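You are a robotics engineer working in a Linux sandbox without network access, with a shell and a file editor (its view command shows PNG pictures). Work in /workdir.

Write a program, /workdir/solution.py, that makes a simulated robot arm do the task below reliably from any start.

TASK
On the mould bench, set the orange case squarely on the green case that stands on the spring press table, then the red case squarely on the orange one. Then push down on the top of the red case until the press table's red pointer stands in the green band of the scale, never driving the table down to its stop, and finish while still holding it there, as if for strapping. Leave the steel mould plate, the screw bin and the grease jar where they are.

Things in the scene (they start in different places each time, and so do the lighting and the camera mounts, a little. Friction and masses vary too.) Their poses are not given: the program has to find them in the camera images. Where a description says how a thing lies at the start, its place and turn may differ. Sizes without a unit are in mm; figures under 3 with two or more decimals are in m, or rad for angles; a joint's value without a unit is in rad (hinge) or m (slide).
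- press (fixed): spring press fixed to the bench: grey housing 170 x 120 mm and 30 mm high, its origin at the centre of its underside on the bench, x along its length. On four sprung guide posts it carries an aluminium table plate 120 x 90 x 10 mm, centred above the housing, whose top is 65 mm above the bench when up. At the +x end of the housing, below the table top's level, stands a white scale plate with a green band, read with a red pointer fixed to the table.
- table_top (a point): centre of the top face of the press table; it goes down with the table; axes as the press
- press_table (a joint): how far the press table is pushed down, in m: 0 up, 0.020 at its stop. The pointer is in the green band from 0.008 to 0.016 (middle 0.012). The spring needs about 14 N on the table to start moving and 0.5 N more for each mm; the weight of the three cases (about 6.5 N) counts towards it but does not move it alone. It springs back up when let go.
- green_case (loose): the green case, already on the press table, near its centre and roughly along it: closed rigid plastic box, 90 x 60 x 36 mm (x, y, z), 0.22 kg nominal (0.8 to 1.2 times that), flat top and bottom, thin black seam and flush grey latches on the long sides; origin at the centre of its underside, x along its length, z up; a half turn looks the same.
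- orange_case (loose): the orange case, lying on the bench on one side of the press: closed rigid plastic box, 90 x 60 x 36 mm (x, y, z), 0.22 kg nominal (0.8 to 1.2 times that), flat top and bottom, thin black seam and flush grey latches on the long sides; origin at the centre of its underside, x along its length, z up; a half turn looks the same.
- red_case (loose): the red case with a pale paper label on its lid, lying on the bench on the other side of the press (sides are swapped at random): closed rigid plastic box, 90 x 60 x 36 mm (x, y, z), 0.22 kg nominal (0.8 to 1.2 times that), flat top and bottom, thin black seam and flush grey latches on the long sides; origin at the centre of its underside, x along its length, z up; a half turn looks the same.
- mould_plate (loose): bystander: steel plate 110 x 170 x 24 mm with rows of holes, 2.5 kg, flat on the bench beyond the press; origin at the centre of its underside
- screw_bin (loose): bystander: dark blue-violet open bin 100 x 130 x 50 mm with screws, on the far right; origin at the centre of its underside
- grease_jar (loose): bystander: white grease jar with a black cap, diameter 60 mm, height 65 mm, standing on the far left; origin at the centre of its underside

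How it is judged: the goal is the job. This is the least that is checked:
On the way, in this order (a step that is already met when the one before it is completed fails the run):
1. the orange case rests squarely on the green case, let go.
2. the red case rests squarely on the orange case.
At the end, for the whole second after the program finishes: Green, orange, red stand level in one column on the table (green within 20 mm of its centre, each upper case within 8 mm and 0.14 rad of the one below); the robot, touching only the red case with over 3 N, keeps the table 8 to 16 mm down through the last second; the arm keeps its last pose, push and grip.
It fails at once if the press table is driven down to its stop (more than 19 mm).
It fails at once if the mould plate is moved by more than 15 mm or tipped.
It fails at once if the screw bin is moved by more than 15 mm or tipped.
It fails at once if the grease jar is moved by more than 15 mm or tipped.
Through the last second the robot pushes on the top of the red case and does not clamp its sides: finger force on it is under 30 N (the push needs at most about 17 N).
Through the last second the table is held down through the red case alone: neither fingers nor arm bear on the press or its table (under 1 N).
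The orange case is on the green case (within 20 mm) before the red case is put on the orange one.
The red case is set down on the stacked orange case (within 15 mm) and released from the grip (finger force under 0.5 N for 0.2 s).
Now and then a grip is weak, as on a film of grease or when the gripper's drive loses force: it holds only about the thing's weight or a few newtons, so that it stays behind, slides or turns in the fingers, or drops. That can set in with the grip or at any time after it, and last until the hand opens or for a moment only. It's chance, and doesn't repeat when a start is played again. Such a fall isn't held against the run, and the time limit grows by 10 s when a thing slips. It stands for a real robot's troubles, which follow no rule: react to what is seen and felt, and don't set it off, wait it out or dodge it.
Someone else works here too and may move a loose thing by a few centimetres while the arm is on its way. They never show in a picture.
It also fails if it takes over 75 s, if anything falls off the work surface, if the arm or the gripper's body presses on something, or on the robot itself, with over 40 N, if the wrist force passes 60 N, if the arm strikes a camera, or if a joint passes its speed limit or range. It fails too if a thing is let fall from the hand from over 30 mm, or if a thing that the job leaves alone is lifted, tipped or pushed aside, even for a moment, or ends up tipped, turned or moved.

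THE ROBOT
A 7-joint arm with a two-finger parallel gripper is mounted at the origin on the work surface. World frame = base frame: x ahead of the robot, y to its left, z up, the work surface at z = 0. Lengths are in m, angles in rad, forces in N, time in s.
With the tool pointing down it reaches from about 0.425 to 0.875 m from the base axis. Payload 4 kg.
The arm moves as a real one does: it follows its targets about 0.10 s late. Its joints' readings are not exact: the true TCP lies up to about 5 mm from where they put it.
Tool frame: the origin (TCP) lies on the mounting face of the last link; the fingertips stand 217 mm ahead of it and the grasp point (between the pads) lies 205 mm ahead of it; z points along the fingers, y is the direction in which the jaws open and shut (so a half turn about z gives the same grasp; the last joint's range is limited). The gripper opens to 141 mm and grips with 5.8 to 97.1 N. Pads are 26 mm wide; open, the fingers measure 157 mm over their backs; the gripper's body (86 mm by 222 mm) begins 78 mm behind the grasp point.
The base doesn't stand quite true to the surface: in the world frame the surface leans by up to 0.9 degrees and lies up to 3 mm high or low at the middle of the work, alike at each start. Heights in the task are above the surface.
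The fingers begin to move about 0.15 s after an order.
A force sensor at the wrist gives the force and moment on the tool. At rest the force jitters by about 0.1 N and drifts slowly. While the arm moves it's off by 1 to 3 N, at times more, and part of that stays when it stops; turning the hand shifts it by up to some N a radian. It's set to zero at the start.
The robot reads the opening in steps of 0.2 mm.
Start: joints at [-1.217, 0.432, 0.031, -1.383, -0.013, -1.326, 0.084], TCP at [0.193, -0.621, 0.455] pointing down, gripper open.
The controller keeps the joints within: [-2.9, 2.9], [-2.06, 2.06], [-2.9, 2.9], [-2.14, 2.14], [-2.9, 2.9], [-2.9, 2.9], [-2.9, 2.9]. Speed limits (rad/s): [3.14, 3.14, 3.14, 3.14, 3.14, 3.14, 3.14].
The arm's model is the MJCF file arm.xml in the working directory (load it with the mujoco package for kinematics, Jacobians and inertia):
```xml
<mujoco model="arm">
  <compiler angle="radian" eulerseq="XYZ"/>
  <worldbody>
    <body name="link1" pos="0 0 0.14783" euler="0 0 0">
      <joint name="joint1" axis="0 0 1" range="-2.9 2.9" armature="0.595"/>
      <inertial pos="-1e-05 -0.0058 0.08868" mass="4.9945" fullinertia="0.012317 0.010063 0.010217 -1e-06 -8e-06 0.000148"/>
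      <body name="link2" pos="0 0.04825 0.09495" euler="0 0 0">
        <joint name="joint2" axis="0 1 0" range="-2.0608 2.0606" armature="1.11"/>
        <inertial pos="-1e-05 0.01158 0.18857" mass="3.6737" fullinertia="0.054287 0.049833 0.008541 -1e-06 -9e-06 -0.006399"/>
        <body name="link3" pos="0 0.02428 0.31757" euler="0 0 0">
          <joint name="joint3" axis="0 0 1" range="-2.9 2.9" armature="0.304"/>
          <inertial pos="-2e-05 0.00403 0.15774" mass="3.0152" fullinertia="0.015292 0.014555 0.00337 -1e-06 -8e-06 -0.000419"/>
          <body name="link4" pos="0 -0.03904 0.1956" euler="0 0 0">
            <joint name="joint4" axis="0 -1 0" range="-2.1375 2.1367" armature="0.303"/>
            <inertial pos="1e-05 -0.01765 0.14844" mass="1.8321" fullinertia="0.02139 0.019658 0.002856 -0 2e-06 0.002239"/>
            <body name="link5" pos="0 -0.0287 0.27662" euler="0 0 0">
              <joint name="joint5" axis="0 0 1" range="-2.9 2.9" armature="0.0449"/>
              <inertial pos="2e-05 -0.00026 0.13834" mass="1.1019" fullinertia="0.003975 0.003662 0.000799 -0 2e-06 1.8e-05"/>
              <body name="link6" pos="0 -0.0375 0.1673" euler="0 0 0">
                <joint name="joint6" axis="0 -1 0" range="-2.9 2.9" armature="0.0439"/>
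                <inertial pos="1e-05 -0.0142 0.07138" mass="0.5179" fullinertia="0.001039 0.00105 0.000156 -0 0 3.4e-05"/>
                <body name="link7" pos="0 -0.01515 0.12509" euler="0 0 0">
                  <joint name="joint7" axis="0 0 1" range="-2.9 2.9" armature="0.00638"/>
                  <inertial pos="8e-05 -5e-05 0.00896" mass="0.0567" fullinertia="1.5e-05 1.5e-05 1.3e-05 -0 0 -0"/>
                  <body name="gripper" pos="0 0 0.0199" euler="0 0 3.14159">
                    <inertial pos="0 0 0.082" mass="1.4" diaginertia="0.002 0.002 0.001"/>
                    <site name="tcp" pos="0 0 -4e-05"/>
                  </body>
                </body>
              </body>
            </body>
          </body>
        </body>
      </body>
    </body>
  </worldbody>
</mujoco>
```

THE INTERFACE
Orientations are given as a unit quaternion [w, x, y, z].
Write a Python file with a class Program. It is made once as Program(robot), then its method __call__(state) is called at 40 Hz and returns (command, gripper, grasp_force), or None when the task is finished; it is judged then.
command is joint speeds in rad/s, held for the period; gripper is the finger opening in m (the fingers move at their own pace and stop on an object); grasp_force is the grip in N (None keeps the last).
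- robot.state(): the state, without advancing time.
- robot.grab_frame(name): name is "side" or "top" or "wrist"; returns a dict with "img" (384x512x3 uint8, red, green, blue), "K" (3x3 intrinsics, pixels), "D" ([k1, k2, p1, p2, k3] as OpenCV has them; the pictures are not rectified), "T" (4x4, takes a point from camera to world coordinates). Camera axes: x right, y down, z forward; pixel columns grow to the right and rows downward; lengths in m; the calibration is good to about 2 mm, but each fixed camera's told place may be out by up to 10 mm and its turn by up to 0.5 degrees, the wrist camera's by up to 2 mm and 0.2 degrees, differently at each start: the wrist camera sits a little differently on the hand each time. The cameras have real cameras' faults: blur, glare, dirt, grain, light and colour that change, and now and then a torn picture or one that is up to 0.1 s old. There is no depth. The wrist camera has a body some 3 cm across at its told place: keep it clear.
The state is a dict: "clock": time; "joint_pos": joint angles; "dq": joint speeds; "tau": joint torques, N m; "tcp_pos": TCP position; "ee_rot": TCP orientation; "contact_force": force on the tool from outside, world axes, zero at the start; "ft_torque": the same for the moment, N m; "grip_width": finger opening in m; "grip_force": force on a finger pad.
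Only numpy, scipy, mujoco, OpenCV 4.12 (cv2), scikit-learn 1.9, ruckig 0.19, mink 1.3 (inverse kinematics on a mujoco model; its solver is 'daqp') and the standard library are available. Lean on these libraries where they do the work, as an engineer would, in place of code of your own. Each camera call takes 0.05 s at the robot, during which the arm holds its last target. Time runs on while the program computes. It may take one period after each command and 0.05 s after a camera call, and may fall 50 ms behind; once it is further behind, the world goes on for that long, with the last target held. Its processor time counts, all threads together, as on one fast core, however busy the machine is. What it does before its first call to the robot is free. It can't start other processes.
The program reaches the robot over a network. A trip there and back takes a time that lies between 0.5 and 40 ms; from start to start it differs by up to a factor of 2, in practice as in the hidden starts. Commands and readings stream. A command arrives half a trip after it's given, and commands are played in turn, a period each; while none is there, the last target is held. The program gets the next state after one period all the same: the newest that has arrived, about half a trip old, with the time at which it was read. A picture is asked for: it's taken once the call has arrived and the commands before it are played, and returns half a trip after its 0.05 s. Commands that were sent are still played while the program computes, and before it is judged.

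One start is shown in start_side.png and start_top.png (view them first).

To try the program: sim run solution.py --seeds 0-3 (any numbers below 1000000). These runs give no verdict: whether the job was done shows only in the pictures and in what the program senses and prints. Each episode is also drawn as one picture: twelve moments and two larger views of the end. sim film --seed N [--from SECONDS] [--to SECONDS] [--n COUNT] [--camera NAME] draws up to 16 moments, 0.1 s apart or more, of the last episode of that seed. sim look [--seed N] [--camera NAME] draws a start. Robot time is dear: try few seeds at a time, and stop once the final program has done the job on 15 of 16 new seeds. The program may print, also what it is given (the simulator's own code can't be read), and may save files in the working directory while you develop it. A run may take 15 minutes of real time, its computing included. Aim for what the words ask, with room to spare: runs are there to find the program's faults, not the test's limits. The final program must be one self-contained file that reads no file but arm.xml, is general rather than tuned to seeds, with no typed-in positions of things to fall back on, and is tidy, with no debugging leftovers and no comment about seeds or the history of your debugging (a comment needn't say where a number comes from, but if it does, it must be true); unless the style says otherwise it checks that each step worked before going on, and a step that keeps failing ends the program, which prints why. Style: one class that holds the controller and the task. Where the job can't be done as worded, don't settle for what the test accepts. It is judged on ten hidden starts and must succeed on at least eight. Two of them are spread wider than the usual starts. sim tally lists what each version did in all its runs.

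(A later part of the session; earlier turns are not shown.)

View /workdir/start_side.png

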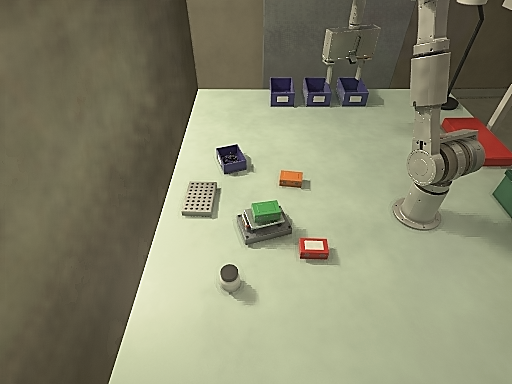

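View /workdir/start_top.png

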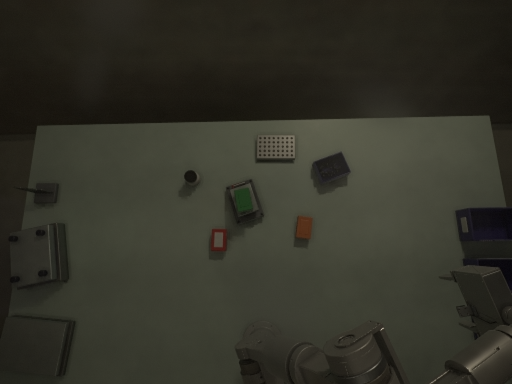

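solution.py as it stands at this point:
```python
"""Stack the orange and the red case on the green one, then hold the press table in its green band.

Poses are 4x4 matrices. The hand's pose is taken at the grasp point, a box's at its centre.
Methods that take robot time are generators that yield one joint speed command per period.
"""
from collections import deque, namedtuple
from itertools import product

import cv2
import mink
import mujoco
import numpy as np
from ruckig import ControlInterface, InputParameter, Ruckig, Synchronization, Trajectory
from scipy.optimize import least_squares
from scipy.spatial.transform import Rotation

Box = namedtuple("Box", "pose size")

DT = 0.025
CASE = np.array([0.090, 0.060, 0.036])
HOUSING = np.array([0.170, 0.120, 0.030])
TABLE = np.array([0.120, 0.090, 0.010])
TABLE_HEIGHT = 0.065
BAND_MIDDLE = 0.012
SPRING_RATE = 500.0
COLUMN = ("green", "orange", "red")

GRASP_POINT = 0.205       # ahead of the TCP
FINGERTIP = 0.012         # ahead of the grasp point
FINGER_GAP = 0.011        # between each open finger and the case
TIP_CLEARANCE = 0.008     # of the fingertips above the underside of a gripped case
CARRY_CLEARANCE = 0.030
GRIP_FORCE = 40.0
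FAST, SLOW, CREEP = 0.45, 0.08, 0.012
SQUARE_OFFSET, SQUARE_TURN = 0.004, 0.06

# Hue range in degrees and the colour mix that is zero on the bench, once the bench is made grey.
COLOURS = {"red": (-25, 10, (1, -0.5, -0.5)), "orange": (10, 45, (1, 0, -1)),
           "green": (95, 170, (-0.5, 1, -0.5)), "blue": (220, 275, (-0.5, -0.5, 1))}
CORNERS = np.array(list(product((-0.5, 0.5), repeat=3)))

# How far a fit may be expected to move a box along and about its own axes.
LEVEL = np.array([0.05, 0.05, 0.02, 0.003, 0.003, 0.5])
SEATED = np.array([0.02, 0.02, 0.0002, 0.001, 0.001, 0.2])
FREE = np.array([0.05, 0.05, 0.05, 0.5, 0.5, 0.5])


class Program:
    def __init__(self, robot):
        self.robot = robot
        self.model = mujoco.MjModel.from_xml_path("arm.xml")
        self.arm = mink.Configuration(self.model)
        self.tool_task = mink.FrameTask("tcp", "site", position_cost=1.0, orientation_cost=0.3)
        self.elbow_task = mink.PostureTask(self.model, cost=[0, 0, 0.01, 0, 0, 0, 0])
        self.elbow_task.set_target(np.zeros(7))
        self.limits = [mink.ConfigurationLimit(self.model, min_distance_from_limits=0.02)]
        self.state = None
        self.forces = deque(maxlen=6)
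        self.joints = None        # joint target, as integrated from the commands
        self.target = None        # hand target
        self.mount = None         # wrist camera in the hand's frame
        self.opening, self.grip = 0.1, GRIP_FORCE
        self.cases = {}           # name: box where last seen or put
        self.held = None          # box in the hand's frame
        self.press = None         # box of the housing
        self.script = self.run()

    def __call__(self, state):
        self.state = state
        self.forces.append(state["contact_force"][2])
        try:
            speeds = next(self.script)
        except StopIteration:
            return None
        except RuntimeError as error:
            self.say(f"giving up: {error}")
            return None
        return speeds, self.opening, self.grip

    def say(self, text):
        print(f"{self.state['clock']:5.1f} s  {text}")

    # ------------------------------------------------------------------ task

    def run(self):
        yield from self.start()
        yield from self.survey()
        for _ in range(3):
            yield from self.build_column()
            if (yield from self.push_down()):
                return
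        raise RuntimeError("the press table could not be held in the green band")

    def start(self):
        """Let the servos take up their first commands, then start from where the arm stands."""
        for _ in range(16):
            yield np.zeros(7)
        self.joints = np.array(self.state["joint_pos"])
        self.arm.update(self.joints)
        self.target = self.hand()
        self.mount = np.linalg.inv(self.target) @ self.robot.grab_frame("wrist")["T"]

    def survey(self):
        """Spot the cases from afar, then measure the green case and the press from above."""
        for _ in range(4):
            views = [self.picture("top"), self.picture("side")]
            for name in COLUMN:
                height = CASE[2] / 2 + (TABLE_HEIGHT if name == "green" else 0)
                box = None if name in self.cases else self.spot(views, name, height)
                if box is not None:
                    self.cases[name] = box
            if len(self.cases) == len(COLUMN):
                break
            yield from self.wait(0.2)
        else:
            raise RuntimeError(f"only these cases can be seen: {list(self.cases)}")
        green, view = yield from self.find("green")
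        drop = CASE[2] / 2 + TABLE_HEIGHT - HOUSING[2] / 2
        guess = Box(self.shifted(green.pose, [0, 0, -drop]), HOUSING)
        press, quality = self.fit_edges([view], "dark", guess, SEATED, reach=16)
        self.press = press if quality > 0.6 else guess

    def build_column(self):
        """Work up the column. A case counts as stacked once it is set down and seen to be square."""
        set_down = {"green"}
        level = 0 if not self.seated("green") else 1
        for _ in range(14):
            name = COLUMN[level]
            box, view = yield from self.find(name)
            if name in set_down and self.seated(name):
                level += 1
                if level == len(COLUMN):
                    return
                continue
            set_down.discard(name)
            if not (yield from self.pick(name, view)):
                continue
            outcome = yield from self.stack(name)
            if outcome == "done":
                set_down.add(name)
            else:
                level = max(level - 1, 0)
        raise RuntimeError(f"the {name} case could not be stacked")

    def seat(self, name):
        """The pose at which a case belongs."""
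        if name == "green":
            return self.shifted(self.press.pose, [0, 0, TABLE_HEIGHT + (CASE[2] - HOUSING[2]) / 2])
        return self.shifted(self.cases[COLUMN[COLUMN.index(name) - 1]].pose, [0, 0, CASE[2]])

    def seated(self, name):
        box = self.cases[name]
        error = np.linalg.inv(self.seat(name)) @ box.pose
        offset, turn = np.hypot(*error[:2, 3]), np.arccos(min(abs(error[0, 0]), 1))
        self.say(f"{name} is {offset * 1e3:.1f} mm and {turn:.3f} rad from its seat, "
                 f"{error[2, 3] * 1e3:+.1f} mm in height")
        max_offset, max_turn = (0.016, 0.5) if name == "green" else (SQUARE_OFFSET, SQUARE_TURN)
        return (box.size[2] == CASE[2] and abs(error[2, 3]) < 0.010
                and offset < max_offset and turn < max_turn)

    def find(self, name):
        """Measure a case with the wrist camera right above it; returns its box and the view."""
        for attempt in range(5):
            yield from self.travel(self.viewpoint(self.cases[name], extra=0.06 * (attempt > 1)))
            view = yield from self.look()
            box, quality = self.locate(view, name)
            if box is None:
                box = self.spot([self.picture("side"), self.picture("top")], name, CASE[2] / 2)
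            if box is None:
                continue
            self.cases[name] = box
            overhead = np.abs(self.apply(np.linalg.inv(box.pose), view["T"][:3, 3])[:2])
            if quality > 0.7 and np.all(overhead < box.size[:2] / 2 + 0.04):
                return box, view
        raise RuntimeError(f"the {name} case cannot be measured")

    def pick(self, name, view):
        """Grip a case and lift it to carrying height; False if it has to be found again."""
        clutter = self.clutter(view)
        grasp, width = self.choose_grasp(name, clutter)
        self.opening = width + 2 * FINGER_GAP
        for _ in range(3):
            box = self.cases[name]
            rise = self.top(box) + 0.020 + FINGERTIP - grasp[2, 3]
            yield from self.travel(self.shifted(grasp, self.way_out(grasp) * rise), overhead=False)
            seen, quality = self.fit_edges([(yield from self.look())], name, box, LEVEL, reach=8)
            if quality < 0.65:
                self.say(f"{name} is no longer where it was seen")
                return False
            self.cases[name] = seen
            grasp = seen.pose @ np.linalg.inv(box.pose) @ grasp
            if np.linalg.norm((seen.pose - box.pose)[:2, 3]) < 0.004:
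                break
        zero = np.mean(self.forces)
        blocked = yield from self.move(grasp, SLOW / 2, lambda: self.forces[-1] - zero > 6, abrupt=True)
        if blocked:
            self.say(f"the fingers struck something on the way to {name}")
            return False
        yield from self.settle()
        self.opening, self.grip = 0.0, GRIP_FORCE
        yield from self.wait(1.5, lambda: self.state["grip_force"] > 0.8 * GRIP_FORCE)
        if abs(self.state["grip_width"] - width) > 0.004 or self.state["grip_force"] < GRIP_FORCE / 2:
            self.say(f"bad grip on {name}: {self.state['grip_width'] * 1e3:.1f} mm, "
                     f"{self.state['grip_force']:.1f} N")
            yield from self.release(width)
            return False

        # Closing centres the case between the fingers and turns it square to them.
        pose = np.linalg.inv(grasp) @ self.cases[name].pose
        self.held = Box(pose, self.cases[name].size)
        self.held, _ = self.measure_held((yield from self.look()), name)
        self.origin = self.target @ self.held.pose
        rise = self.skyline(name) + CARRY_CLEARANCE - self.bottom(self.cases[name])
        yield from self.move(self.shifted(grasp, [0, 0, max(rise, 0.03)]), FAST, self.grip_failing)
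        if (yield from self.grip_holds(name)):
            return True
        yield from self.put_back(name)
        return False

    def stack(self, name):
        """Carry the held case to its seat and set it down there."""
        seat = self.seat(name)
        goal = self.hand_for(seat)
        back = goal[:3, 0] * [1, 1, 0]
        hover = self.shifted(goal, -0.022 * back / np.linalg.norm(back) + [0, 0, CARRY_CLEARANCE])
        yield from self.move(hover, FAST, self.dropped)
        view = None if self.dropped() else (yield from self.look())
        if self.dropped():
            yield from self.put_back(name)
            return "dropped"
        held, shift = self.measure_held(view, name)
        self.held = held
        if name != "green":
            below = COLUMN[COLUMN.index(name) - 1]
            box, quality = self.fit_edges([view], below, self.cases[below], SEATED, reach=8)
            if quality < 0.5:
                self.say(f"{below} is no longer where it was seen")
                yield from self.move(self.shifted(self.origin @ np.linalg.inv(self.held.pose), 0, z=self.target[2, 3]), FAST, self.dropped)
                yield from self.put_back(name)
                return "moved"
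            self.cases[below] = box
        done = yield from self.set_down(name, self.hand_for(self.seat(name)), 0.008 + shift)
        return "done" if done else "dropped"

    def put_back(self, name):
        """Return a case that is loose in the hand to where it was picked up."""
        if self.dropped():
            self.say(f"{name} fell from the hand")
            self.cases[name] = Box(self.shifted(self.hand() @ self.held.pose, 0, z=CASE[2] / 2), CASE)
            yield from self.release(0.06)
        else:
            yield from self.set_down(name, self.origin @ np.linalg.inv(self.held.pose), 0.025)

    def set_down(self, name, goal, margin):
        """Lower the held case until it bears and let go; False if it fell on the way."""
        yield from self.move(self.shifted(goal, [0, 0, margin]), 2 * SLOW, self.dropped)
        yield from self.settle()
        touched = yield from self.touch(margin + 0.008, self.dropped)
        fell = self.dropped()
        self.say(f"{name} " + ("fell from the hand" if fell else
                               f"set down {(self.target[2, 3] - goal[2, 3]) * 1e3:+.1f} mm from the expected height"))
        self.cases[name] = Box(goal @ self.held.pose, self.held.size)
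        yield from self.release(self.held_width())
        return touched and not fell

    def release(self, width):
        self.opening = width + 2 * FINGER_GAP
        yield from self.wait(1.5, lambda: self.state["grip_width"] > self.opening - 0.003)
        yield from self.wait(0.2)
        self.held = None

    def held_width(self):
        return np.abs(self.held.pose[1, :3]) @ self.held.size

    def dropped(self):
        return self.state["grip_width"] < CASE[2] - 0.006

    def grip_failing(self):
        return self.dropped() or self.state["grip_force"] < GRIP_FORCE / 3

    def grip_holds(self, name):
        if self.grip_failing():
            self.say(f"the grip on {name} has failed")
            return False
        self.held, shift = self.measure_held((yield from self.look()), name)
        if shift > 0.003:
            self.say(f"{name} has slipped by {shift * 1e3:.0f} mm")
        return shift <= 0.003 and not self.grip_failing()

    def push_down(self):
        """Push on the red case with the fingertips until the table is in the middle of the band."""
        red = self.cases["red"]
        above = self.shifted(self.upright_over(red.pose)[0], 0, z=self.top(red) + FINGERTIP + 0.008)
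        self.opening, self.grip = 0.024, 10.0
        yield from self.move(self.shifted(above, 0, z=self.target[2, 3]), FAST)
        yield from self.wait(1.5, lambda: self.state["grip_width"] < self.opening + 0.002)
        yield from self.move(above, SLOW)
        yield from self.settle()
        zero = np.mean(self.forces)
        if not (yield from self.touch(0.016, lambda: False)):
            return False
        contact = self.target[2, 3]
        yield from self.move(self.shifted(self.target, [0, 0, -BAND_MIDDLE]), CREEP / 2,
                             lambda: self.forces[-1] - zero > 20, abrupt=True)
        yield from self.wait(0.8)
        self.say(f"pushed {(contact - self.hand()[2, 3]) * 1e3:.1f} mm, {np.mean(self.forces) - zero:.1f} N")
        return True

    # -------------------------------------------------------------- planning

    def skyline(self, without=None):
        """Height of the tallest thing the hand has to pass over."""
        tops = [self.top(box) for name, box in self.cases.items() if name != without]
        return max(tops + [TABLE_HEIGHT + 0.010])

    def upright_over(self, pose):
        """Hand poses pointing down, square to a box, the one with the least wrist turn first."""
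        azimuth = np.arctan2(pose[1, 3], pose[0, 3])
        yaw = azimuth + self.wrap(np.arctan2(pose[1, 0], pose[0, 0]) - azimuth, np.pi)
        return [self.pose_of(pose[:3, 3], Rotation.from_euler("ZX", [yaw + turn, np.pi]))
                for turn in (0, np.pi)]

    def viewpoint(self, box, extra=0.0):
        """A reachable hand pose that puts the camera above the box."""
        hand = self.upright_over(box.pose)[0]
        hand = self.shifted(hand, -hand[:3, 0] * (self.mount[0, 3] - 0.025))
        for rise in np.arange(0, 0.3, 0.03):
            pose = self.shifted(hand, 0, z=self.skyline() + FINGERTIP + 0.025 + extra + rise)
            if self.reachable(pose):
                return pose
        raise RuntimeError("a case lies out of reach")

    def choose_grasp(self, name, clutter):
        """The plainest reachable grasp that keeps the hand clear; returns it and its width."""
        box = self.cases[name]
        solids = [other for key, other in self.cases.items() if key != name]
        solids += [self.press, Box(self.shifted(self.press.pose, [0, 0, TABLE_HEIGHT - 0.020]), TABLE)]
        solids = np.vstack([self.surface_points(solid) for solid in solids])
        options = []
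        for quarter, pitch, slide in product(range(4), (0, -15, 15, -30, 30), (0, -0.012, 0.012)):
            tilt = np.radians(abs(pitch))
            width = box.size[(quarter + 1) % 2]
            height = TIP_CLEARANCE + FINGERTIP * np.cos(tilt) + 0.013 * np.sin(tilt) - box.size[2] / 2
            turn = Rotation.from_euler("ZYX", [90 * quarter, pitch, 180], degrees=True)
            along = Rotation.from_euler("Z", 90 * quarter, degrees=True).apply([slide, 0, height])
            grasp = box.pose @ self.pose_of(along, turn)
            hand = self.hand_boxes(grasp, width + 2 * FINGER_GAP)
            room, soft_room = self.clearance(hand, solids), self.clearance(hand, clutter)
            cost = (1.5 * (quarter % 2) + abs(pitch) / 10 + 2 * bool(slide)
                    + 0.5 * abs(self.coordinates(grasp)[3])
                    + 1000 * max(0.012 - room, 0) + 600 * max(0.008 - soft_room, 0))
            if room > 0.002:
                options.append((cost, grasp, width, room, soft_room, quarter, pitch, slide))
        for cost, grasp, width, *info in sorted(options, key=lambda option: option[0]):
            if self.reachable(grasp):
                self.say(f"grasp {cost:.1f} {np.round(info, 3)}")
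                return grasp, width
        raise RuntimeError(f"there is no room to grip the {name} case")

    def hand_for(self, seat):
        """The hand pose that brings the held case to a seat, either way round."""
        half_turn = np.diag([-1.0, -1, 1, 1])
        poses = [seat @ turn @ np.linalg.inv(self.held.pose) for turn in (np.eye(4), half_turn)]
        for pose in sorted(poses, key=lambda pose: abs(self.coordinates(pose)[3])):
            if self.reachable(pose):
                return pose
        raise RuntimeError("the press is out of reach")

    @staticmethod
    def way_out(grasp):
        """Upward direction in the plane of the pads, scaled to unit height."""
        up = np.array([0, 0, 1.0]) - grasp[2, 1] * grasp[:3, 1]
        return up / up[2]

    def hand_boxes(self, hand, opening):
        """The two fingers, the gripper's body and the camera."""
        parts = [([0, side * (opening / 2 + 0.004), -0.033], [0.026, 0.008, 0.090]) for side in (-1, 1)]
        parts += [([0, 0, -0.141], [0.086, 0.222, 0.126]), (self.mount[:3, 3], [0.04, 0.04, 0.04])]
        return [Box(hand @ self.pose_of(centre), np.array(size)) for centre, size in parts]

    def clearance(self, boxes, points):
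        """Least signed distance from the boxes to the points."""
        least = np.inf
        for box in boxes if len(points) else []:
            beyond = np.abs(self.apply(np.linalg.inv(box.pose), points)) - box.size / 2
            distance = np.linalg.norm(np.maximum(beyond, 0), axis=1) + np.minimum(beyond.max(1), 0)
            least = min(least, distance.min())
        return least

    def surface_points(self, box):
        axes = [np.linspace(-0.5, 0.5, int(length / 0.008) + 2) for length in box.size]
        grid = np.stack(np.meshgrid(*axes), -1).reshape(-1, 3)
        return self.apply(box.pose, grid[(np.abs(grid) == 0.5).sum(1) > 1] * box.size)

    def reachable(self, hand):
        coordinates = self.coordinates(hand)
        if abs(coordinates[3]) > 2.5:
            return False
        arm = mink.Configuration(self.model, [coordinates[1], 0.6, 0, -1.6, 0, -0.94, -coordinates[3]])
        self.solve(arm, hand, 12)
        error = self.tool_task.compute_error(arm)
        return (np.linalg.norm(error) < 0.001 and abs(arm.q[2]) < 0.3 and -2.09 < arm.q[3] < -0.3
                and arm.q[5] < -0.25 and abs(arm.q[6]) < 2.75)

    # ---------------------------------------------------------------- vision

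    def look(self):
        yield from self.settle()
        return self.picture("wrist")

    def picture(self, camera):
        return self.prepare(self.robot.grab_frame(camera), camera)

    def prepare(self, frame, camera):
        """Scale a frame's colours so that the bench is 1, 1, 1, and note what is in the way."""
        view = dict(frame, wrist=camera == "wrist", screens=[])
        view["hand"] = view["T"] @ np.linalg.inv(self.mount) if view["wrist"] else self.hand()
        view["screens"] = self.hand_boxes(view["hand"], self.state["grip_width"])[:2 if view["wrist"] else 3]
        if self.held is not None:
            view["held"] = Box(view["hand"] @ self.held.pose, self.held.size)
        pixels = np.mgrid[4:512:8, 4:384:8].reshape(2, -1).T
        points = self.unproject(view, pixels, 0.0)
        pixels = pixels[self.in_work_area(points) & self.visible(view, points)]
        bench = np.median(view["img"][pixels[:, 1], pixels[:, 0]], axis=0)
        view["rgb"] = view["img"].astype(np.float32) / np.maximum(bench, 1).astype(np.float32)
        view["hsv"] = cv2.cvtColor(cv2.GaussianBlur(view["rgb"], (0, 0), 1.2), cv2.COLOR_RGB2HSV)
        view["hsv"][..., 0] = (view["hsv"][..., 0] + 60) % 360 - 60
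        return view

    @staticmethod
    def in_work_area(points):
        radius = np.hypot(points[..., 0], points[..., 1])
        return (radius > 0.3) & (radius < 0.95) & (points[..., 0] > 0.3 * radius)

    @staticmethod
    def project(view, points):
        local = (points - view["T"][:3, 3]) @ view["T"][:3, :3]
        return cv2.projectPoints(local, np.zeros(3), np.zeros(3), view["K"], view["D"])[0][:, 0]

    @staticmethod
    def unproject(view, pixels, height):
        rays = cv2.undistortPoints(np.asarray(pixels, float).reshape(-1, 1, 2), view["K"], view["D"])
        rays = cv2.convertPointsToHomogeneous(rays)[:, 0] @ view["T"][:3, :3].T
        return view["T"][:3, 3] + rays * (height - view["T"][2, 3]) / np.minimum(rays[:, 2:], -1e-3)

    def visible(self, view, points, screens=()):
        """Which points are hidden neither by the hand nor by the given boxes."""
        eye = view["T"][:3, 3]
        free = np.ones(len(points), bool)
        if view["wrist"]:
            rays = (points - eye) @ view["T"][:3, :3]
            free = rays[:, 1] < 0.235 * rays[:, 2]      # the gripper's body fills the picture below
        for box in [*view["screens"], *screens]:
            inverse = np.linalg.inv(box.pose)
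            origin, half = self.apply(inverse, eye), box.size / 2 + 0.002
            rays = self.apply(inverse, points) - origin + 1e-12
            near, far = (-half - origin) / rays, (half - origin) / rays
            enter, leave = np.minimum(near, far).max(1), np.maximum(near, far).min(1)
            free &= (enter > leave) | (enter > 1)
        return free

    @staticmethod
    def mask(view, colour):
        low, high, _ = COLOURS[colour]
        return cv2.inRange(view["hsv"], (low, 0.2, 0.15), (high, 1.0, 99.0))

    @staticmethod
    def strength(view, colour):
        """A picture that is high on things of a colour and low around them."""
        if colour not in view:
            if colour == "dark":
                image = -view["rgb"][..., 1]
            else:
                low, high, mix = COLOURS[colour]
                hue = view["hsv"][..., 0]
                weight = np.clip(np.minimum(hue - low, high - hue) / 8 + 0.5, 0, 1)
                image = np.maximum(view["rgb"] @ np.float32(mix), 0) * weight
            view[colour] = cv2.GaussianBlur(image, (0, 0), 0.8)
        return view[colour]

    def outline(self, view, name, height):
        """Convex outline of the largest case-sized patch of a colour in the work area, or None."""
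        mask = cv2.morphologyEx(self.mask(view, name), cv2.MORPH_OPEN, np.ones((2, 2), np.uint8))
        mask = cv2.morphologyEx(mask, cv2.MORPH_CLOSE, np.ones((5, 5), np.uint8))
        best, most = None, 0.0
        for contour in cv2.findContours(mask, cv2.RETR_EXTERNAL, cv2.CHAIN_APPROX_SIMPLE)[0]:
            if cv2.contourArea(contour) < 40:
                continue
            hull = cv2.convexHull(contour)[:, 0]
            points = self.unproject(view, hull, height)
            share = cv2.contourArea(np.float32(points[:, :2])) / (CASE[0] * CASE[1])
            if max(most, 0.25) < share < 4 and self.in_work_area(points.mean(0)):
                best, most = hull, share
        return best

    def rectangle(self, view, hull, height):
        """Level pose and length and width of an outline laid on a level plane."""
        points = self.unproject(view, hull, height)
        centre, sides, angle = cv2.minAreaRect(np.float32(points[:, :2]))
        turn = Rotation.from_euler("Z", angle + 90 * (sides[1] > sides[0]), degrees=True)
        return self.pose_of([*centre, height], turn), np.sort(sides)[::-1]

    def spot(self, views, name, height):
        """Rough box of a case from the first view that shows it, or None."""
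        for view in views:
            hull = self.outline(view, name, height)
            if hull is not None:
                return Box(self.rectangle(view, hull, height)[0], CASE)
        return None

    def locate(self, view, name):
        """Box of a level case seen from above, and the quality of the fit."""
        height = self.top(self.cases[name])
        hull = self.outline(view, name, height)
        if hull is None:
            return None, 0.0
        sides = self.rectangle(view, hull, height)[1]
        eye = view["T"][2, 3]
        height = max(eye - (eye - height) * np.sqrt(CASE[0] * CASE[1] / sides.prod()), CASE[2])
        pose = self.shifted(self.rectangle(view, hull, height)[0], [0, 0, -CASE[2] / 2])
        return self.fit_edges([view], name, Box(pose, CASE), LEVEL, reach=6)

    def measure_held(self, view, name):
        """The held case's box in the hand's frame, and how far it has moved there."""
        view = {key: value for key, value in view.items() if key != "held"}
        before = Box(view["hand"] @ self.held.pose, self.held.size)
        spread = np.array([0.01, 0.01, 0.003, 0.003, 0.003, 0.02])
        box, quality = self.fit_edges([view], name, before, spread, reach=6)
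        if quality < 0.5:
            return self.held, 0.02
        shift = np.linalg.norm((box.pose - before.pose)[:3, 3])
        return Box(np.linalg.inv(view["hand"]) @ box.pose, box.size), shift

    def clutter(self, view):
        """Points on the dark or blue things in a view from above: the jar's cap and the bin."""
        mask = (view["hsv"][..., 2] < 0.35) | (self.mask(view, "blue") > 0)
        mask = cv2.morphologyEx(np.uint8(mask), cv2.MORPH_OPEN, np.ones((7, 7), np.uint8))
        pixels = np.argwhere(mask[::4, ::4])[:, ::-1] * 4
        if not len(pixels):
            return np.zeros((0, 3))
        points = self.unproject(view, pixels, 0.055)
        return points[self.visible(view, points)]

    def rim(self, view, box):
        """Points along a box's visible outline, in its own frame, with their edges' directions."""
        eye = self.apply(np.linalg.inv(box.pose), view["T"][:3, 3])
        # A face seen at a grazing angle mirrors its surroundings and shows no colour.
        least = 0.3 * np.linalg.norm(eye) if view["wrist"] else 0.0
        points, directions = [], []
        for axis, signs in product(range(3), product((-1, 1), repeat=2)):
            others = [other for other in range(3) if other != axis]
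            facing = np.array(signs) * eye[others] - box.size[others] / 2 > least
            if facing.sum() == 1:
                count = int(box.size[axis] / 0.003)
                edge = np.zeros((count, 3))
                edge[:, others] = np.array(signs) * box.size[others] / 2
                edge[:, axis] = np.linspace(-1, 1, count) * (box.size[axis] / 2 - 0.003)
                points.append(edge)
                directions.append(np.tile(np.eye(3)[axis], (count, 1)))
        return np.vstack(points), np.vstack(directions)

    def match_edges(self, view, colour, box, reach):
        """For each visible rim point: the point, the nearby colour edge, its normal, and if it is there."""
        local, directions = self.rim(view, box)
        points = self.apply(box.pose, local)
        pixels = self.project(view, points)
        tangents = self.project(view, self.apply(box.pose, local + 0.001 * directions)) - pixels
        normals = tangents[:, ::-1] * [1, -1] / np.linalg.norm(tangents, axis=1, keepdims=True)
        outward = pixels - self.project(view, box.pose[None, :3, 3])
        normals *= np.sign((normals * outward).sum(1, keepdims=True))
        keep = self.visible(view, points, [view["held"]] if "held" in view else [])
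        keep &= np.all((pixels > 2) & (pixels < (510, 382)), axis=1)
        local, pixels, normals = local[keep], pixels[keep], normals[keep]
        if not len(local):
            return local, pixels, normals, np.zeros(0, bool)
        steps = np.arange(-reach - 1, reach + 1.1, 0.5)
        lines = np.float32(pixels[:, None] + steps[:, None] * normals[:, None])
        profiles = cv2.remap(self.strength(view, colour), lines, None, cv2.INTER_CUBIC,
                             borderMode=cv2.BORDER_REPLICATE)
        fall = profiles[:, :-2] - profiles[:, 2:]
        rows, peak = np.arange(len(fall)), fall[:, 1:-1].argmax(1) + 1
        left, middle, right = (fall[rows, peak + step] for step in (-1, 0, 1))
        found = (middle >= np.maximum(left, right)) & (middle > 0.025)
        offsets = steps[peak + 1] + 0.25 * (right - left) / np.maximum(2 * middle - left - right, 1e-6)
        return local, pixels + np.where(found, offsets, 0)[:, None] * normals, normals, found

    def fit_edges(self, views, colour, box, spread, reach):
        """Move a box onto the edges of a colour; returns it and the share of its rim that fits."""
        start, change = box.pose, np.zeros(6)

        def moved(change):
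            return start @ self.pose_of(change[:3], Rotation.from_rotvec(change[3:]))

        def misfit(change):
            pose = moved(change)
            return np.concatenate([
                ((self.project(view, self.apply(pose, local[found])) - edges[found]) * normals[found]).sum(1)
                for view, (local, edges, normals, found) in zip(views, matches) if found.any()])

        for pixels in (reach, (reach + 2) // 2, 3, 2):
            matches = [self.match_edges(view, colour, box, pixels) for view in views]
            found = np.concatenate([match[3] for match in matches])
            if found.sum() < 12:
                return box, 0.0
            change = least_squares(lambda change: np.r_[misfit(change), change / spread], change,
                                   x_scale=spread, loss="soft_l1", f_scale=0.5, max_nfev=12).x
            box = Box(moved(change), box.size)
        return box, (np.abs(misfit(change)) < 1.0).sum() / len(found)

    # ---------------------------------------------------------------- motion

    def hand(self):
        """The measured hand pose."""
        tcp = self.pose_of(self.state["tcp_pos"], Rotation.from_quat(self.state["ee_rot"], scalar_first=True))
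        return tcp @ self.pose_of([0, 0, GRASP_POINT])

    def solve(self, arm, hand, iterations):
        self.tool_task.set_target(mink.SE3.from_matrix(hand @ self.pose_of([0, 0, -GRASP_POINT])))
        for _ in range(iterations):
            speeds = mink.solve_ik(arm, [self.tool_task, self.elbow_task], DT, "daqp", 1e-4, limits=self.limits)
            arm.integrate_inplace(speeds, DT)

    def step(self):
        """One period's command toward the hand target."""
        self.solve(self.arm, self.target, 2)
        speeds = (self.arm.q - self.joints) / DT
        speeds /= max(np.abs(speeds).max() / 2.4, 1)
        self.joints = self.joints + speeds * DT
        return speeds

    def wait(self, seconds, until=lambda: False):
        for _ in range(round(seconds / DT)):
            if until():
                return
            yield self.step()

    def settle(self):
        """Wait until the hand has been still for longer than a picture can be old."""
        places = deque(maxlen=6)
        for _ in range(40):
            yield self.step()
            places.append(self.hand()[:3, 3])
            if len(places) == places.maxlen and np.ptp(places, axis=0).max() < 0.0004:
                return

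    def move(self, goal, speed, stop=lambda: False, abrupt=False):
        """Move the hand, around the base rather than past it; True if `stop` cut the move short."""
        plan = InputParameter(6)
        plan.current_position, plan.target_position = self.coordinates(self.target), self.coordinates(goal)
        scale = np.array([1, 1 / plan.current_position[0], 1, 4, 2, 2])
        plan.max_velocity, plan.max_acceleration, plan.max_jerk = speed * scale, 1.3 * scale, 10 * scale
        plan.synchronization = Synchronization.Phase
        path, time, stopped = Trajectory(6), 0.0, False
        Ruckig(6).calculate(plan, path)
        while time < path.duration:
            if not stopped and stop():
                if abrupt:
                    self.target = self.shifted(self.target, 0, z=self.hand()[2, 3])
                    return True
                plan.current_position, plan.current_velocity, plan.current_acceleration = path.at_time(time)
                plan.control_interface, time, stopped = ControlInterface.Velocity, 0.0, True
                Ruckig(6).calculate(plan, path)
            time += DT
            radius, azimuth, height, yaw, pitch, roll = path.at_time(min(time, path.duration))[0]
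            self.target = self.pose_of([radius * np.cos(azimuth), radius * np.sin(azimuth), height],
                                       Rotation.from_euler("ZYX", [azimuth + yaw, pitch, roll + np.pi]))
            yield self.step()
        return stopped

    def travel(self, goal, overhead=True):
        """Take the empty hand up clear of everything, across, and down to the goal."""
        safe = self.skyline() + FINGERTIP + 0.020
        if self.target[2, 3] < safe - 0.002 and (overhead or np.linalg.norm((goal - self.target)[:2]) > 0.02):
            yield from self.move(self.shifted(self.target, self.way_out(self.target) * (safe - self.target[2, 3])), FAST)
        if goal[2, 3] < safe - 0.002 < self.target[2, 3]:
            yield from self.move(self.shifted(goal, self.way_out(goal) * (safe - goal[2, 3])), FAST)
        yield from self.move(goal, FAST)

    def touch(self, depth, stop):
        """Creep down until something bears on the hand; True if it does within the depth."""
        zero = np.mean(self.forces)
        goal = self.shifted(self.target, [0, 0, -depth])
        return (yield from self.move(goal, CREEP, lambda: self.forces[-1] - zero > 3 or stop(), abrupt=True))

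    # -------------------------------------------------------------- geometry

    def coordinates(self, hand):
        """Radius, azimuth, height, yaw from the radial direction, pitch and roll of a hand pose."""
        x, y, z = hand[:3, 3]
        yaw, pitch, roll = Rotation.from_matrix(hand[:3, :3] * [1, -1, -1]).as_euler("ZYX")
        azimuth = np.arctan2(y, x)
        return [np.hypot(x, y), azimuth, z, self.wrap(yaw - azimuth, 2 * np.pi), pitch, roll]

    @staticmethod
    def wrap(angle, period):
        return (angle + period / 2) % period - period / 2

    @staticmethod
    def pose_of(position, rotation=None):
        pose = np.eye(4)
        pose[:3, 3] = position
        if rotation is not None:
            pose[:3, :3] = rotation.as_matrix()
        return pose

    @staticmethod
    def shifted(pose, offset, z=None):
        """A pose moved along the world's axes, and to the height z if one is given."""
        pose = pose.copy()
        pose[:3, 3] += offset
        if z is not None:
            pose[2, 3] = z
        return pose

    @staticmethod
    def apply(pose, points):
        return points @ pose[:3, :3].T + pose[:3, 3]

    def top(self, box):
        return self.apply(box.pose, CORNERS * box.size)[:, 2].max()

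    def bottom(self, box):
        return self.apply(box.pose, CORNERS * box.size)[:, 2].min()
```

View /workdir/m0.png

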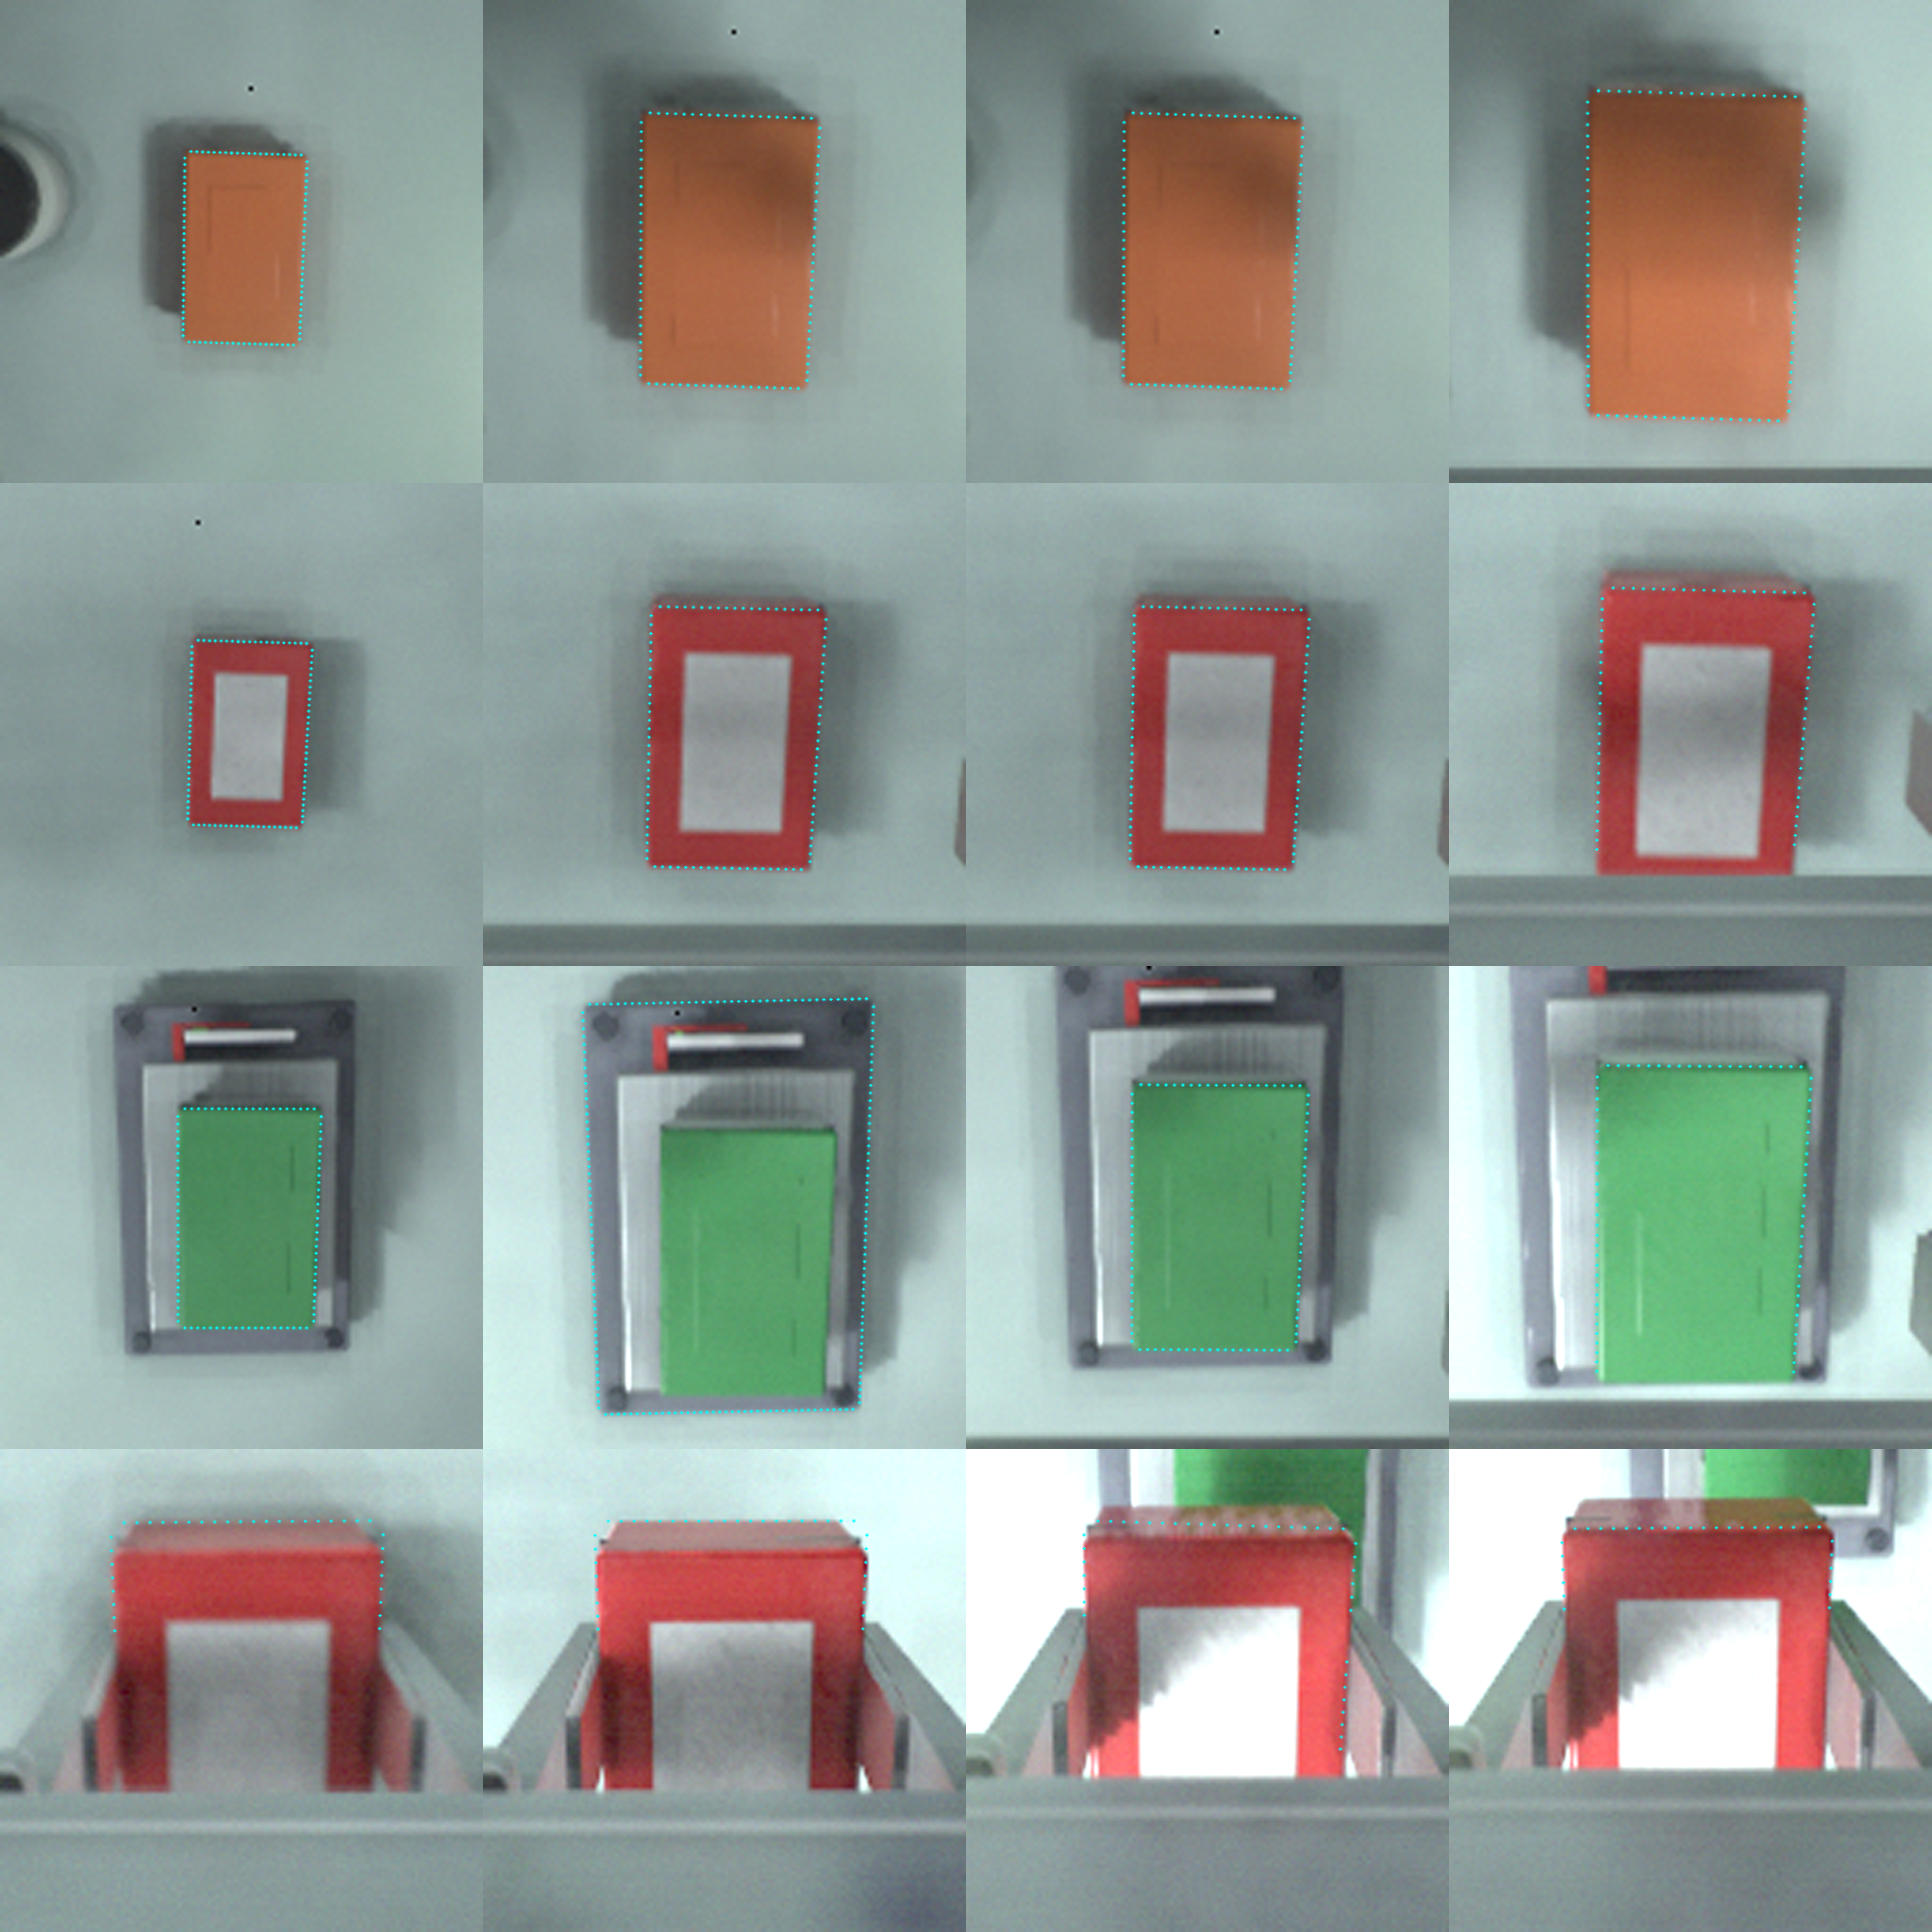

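```bash
cd /workdir; python - <<'E'
s=open('solution.py').read()
s=s.replace('''        rows, peak = np.arange(len(fall)), fall[:, 1:-1].argmax(1) + 1
        left, middle, right = (fall[rows, peak + step] for step in (-1, 0, 1))
        found = (middle >= np.maximum(left, right)) & (middle > 0.025)
''','''        # Of several steps down, prefer the one that leaves the strongest colour.
        crest = (fall[:, 1:-1] >= np.maximum(fall[:, :-2], fall[:, 2:])) & (fall[:, 1:-1] > 0.025)
        rows, peak = np.arange(len(fall)), (crest * fall[:, 1:-1] * profiles[:, :-4] ** 2).argmax(1) + 1
        left, middle, right = (fall[rows, peak + step] for step in (-1, 0, 1))
        found = crest[rows, peak - 1]
''')
s=s.replace('image = -view["rgb"][..., 1]','image = 2 - view["rgb"][..., 1]')
s=s.replace("0.008 + shift)","0.006 + 2 * shift)").replace("quality > 0.6 else guess","quality > 0.75 else guess")
open('solution.py','w').write(s)
E
python off.py | tail -22
cat > mkdev.py <<'E'
s=open('solution.py').read()
s+='''

import pickle, os
Base = Program
class Program(Base):
    def __init__(s, robot):
        super().__init__(robot); s.fr=[]; s.log=[]; s.fits=[]
    def __call__(s, st):
        try: r = super().__call__(st)
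        except Exception:
            import traceback; traceback.print_exc(); r=None
        s.log.append(dict(st, target=s.target, opening=s.opening))
        if r is None:
            for c in ('side','wrist'): s.picture(c)
            s.dump()
        return r
    def dump(s):
        key='%08d'%(abs([f for f in s.fr if f['name']=='top'][0]['T'][0,3])*1e7)
        pickle.dump((s.fr,s.log,s.fits,s.mount),open('d/r%s.pkl'%key,'wb')); print('key',key)
    def prepare(s, frame, camera):
        s.fr.append(dict(frame,name=camera,st=s.state,held=None if s.held is None else tuple(s.held)))
        v=super().prepare(frame,camera); v['i']=len(s.fr)-1; return v
    def fit_edges(s, views, colour, box, *a, **k):
        b,q=super().fit_edges(views,colour,box,*a,**k)
        s.fits.append((s.state['clock'],[v['i'] for v in views],colour,tuple(box),tuple(b),q)); return b,q
'''
open('dev.py','w').write(s)
E
python mkdev.py; sim run dev.py --seeds 0-1
```

```text
2 orange [575.  272.8  13.1] rpy [ 0.  -0.  94.4] 1.00 0.024
3 orange [574.4 272.8  13. ] rpy [ 0.  -0.  94.4] 1.00 0.025
4 orange [574.4 272.7  13.4] rpy [ 0.  -0.  94.4] 1.00 0.023
5 orange [574.1 272.9  13.3] rpy [ 0.  -0.  94.5] 1.00 0.023
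6 red [ 449.8 -378.7   12.2] rpy [ 0.   0.  39.2] 1.00 0.024
7 red [ 449.6 -378.2   12.1] rpy [ 0.  -0.  39.2] 1.00 0.025
8 red [ 449.7 -378.2   12.3] rpy [ 0.   0.  39.2] 1.00 0.025
9 red [ 449.8 -377.9   12.1] rpy [ 0.  -0.  39.1] 1.00 0.024
10 green [609.  -52.9  76.4] rpy [ 0. -0. 17.] 1.00 0.023
   press [611.2 -51.5   8.5] rpy [ 0.   0.  18.3] 0.9427083333333334
11 green [609.  -52.9  76.5] rpy [ 0.  0. 17.] 1.00 0.022
   press [611.  -51.3   8.7] rpy [ 0.   0.  18.3] 0.9270833333333334
12 green [608.9 -53.   76.3] rpy [ 0.   0.  16.9] 1.00 0.024
   press [611.1 -51.3   8.8] rpy [ 0.   0.  18.3] 0.9166666666666666
13 green [609.1 -52.7  76.6] rpy [ 0.  -0.  16.9] 1.00 0.023
   press [594.7 -56.6   8.6] rpy [ 0.  -0.  18.4] 0.8345323741007195
[-5.  -1.7  8.9] rpy [-180.    -0.    -0.5] 0.008704296491037246
[-4.9 -1.7  9.1] rpy [-180.    -0.    -0.1] 0.00019818827368160385
[-9.  -2.2  8.5] rpy [180.  -0.   1.] 0.004184526169461905
  green [609.1 -52.9  76.6] rpy [ 0.  -0.  17.4] 1.0
[-11.1  -1.5   8.8] rpy [180.   -0.   -0.3] 0.002188492706835397
  green [609.5 -52.2  76.5] rpy [ 0. -0. 17.] 1.0
seed 0: ran (37.57 s)
  peaks (forces smoothed over 0.04 s; joint_speed as a share of its limit): {'wrist_N': 11.09, 'joint_speed': 0.59}
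  printed:
      3.7 s  green is 6.3 mm and 0.054 rad from its seat, -0.0 mm in height
      5.7 s  grasp 0.5 [0.267 0.038 2.    0.    0.   ]
     15.0 s  orange set down +1.5 mm from the expected height
     16.9 s  orange is 2.7 mm and 0.001 rad from its seat, +1.8 mm in height
     18.3 s  grasp 0.8 [0.096 0.074 0.    0.    0.   ]
     29.1 s  red set down +1.2 mm from the expected height
     31.2 s  red is 2.2 mm and 0.011 rad from its seat, +0.8 mm in height
     36.1 s  pushed 7.0 mm, 10.8 N
    key 03514133
seed 1: ran (35.98 s)
  peaks (forces smoothed over 0.04 s; joint_speed as a share of its limit): {'wrist_N': 10.95, 'joint_speed': 0.48}
  printed:
      3.3 s  green is 2.2 mm and 0.022 rad from its seat, -0.1 mm in height
      4.8 s  grasp 0.6 [0.212 0.038 0.    0.    0.   ]
     14.1 s  orange set down +0.6 mm from the expected height
     16.2 s  orange is 2.2 mm and 0.008 rad from its seat, -0.2 mm in height
     18.4 s  grasp 0.7 [0.2   0.117 0.    0.    0.   ]
     27.4 s  red set down +1.5 mm from the expected height
     29.7 s  red is 1.8 mm and 0.010 rad from its seat, +1.0 mm in height
     34.5 s  pushed 6.6 mm, 10.8 N
    key 03290493
seed 0 drawn, picture: /workdir/pics/film_17_0.png
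seed 1 drawn, picture: /workdir/pics/film_17_1.png
2 run
```

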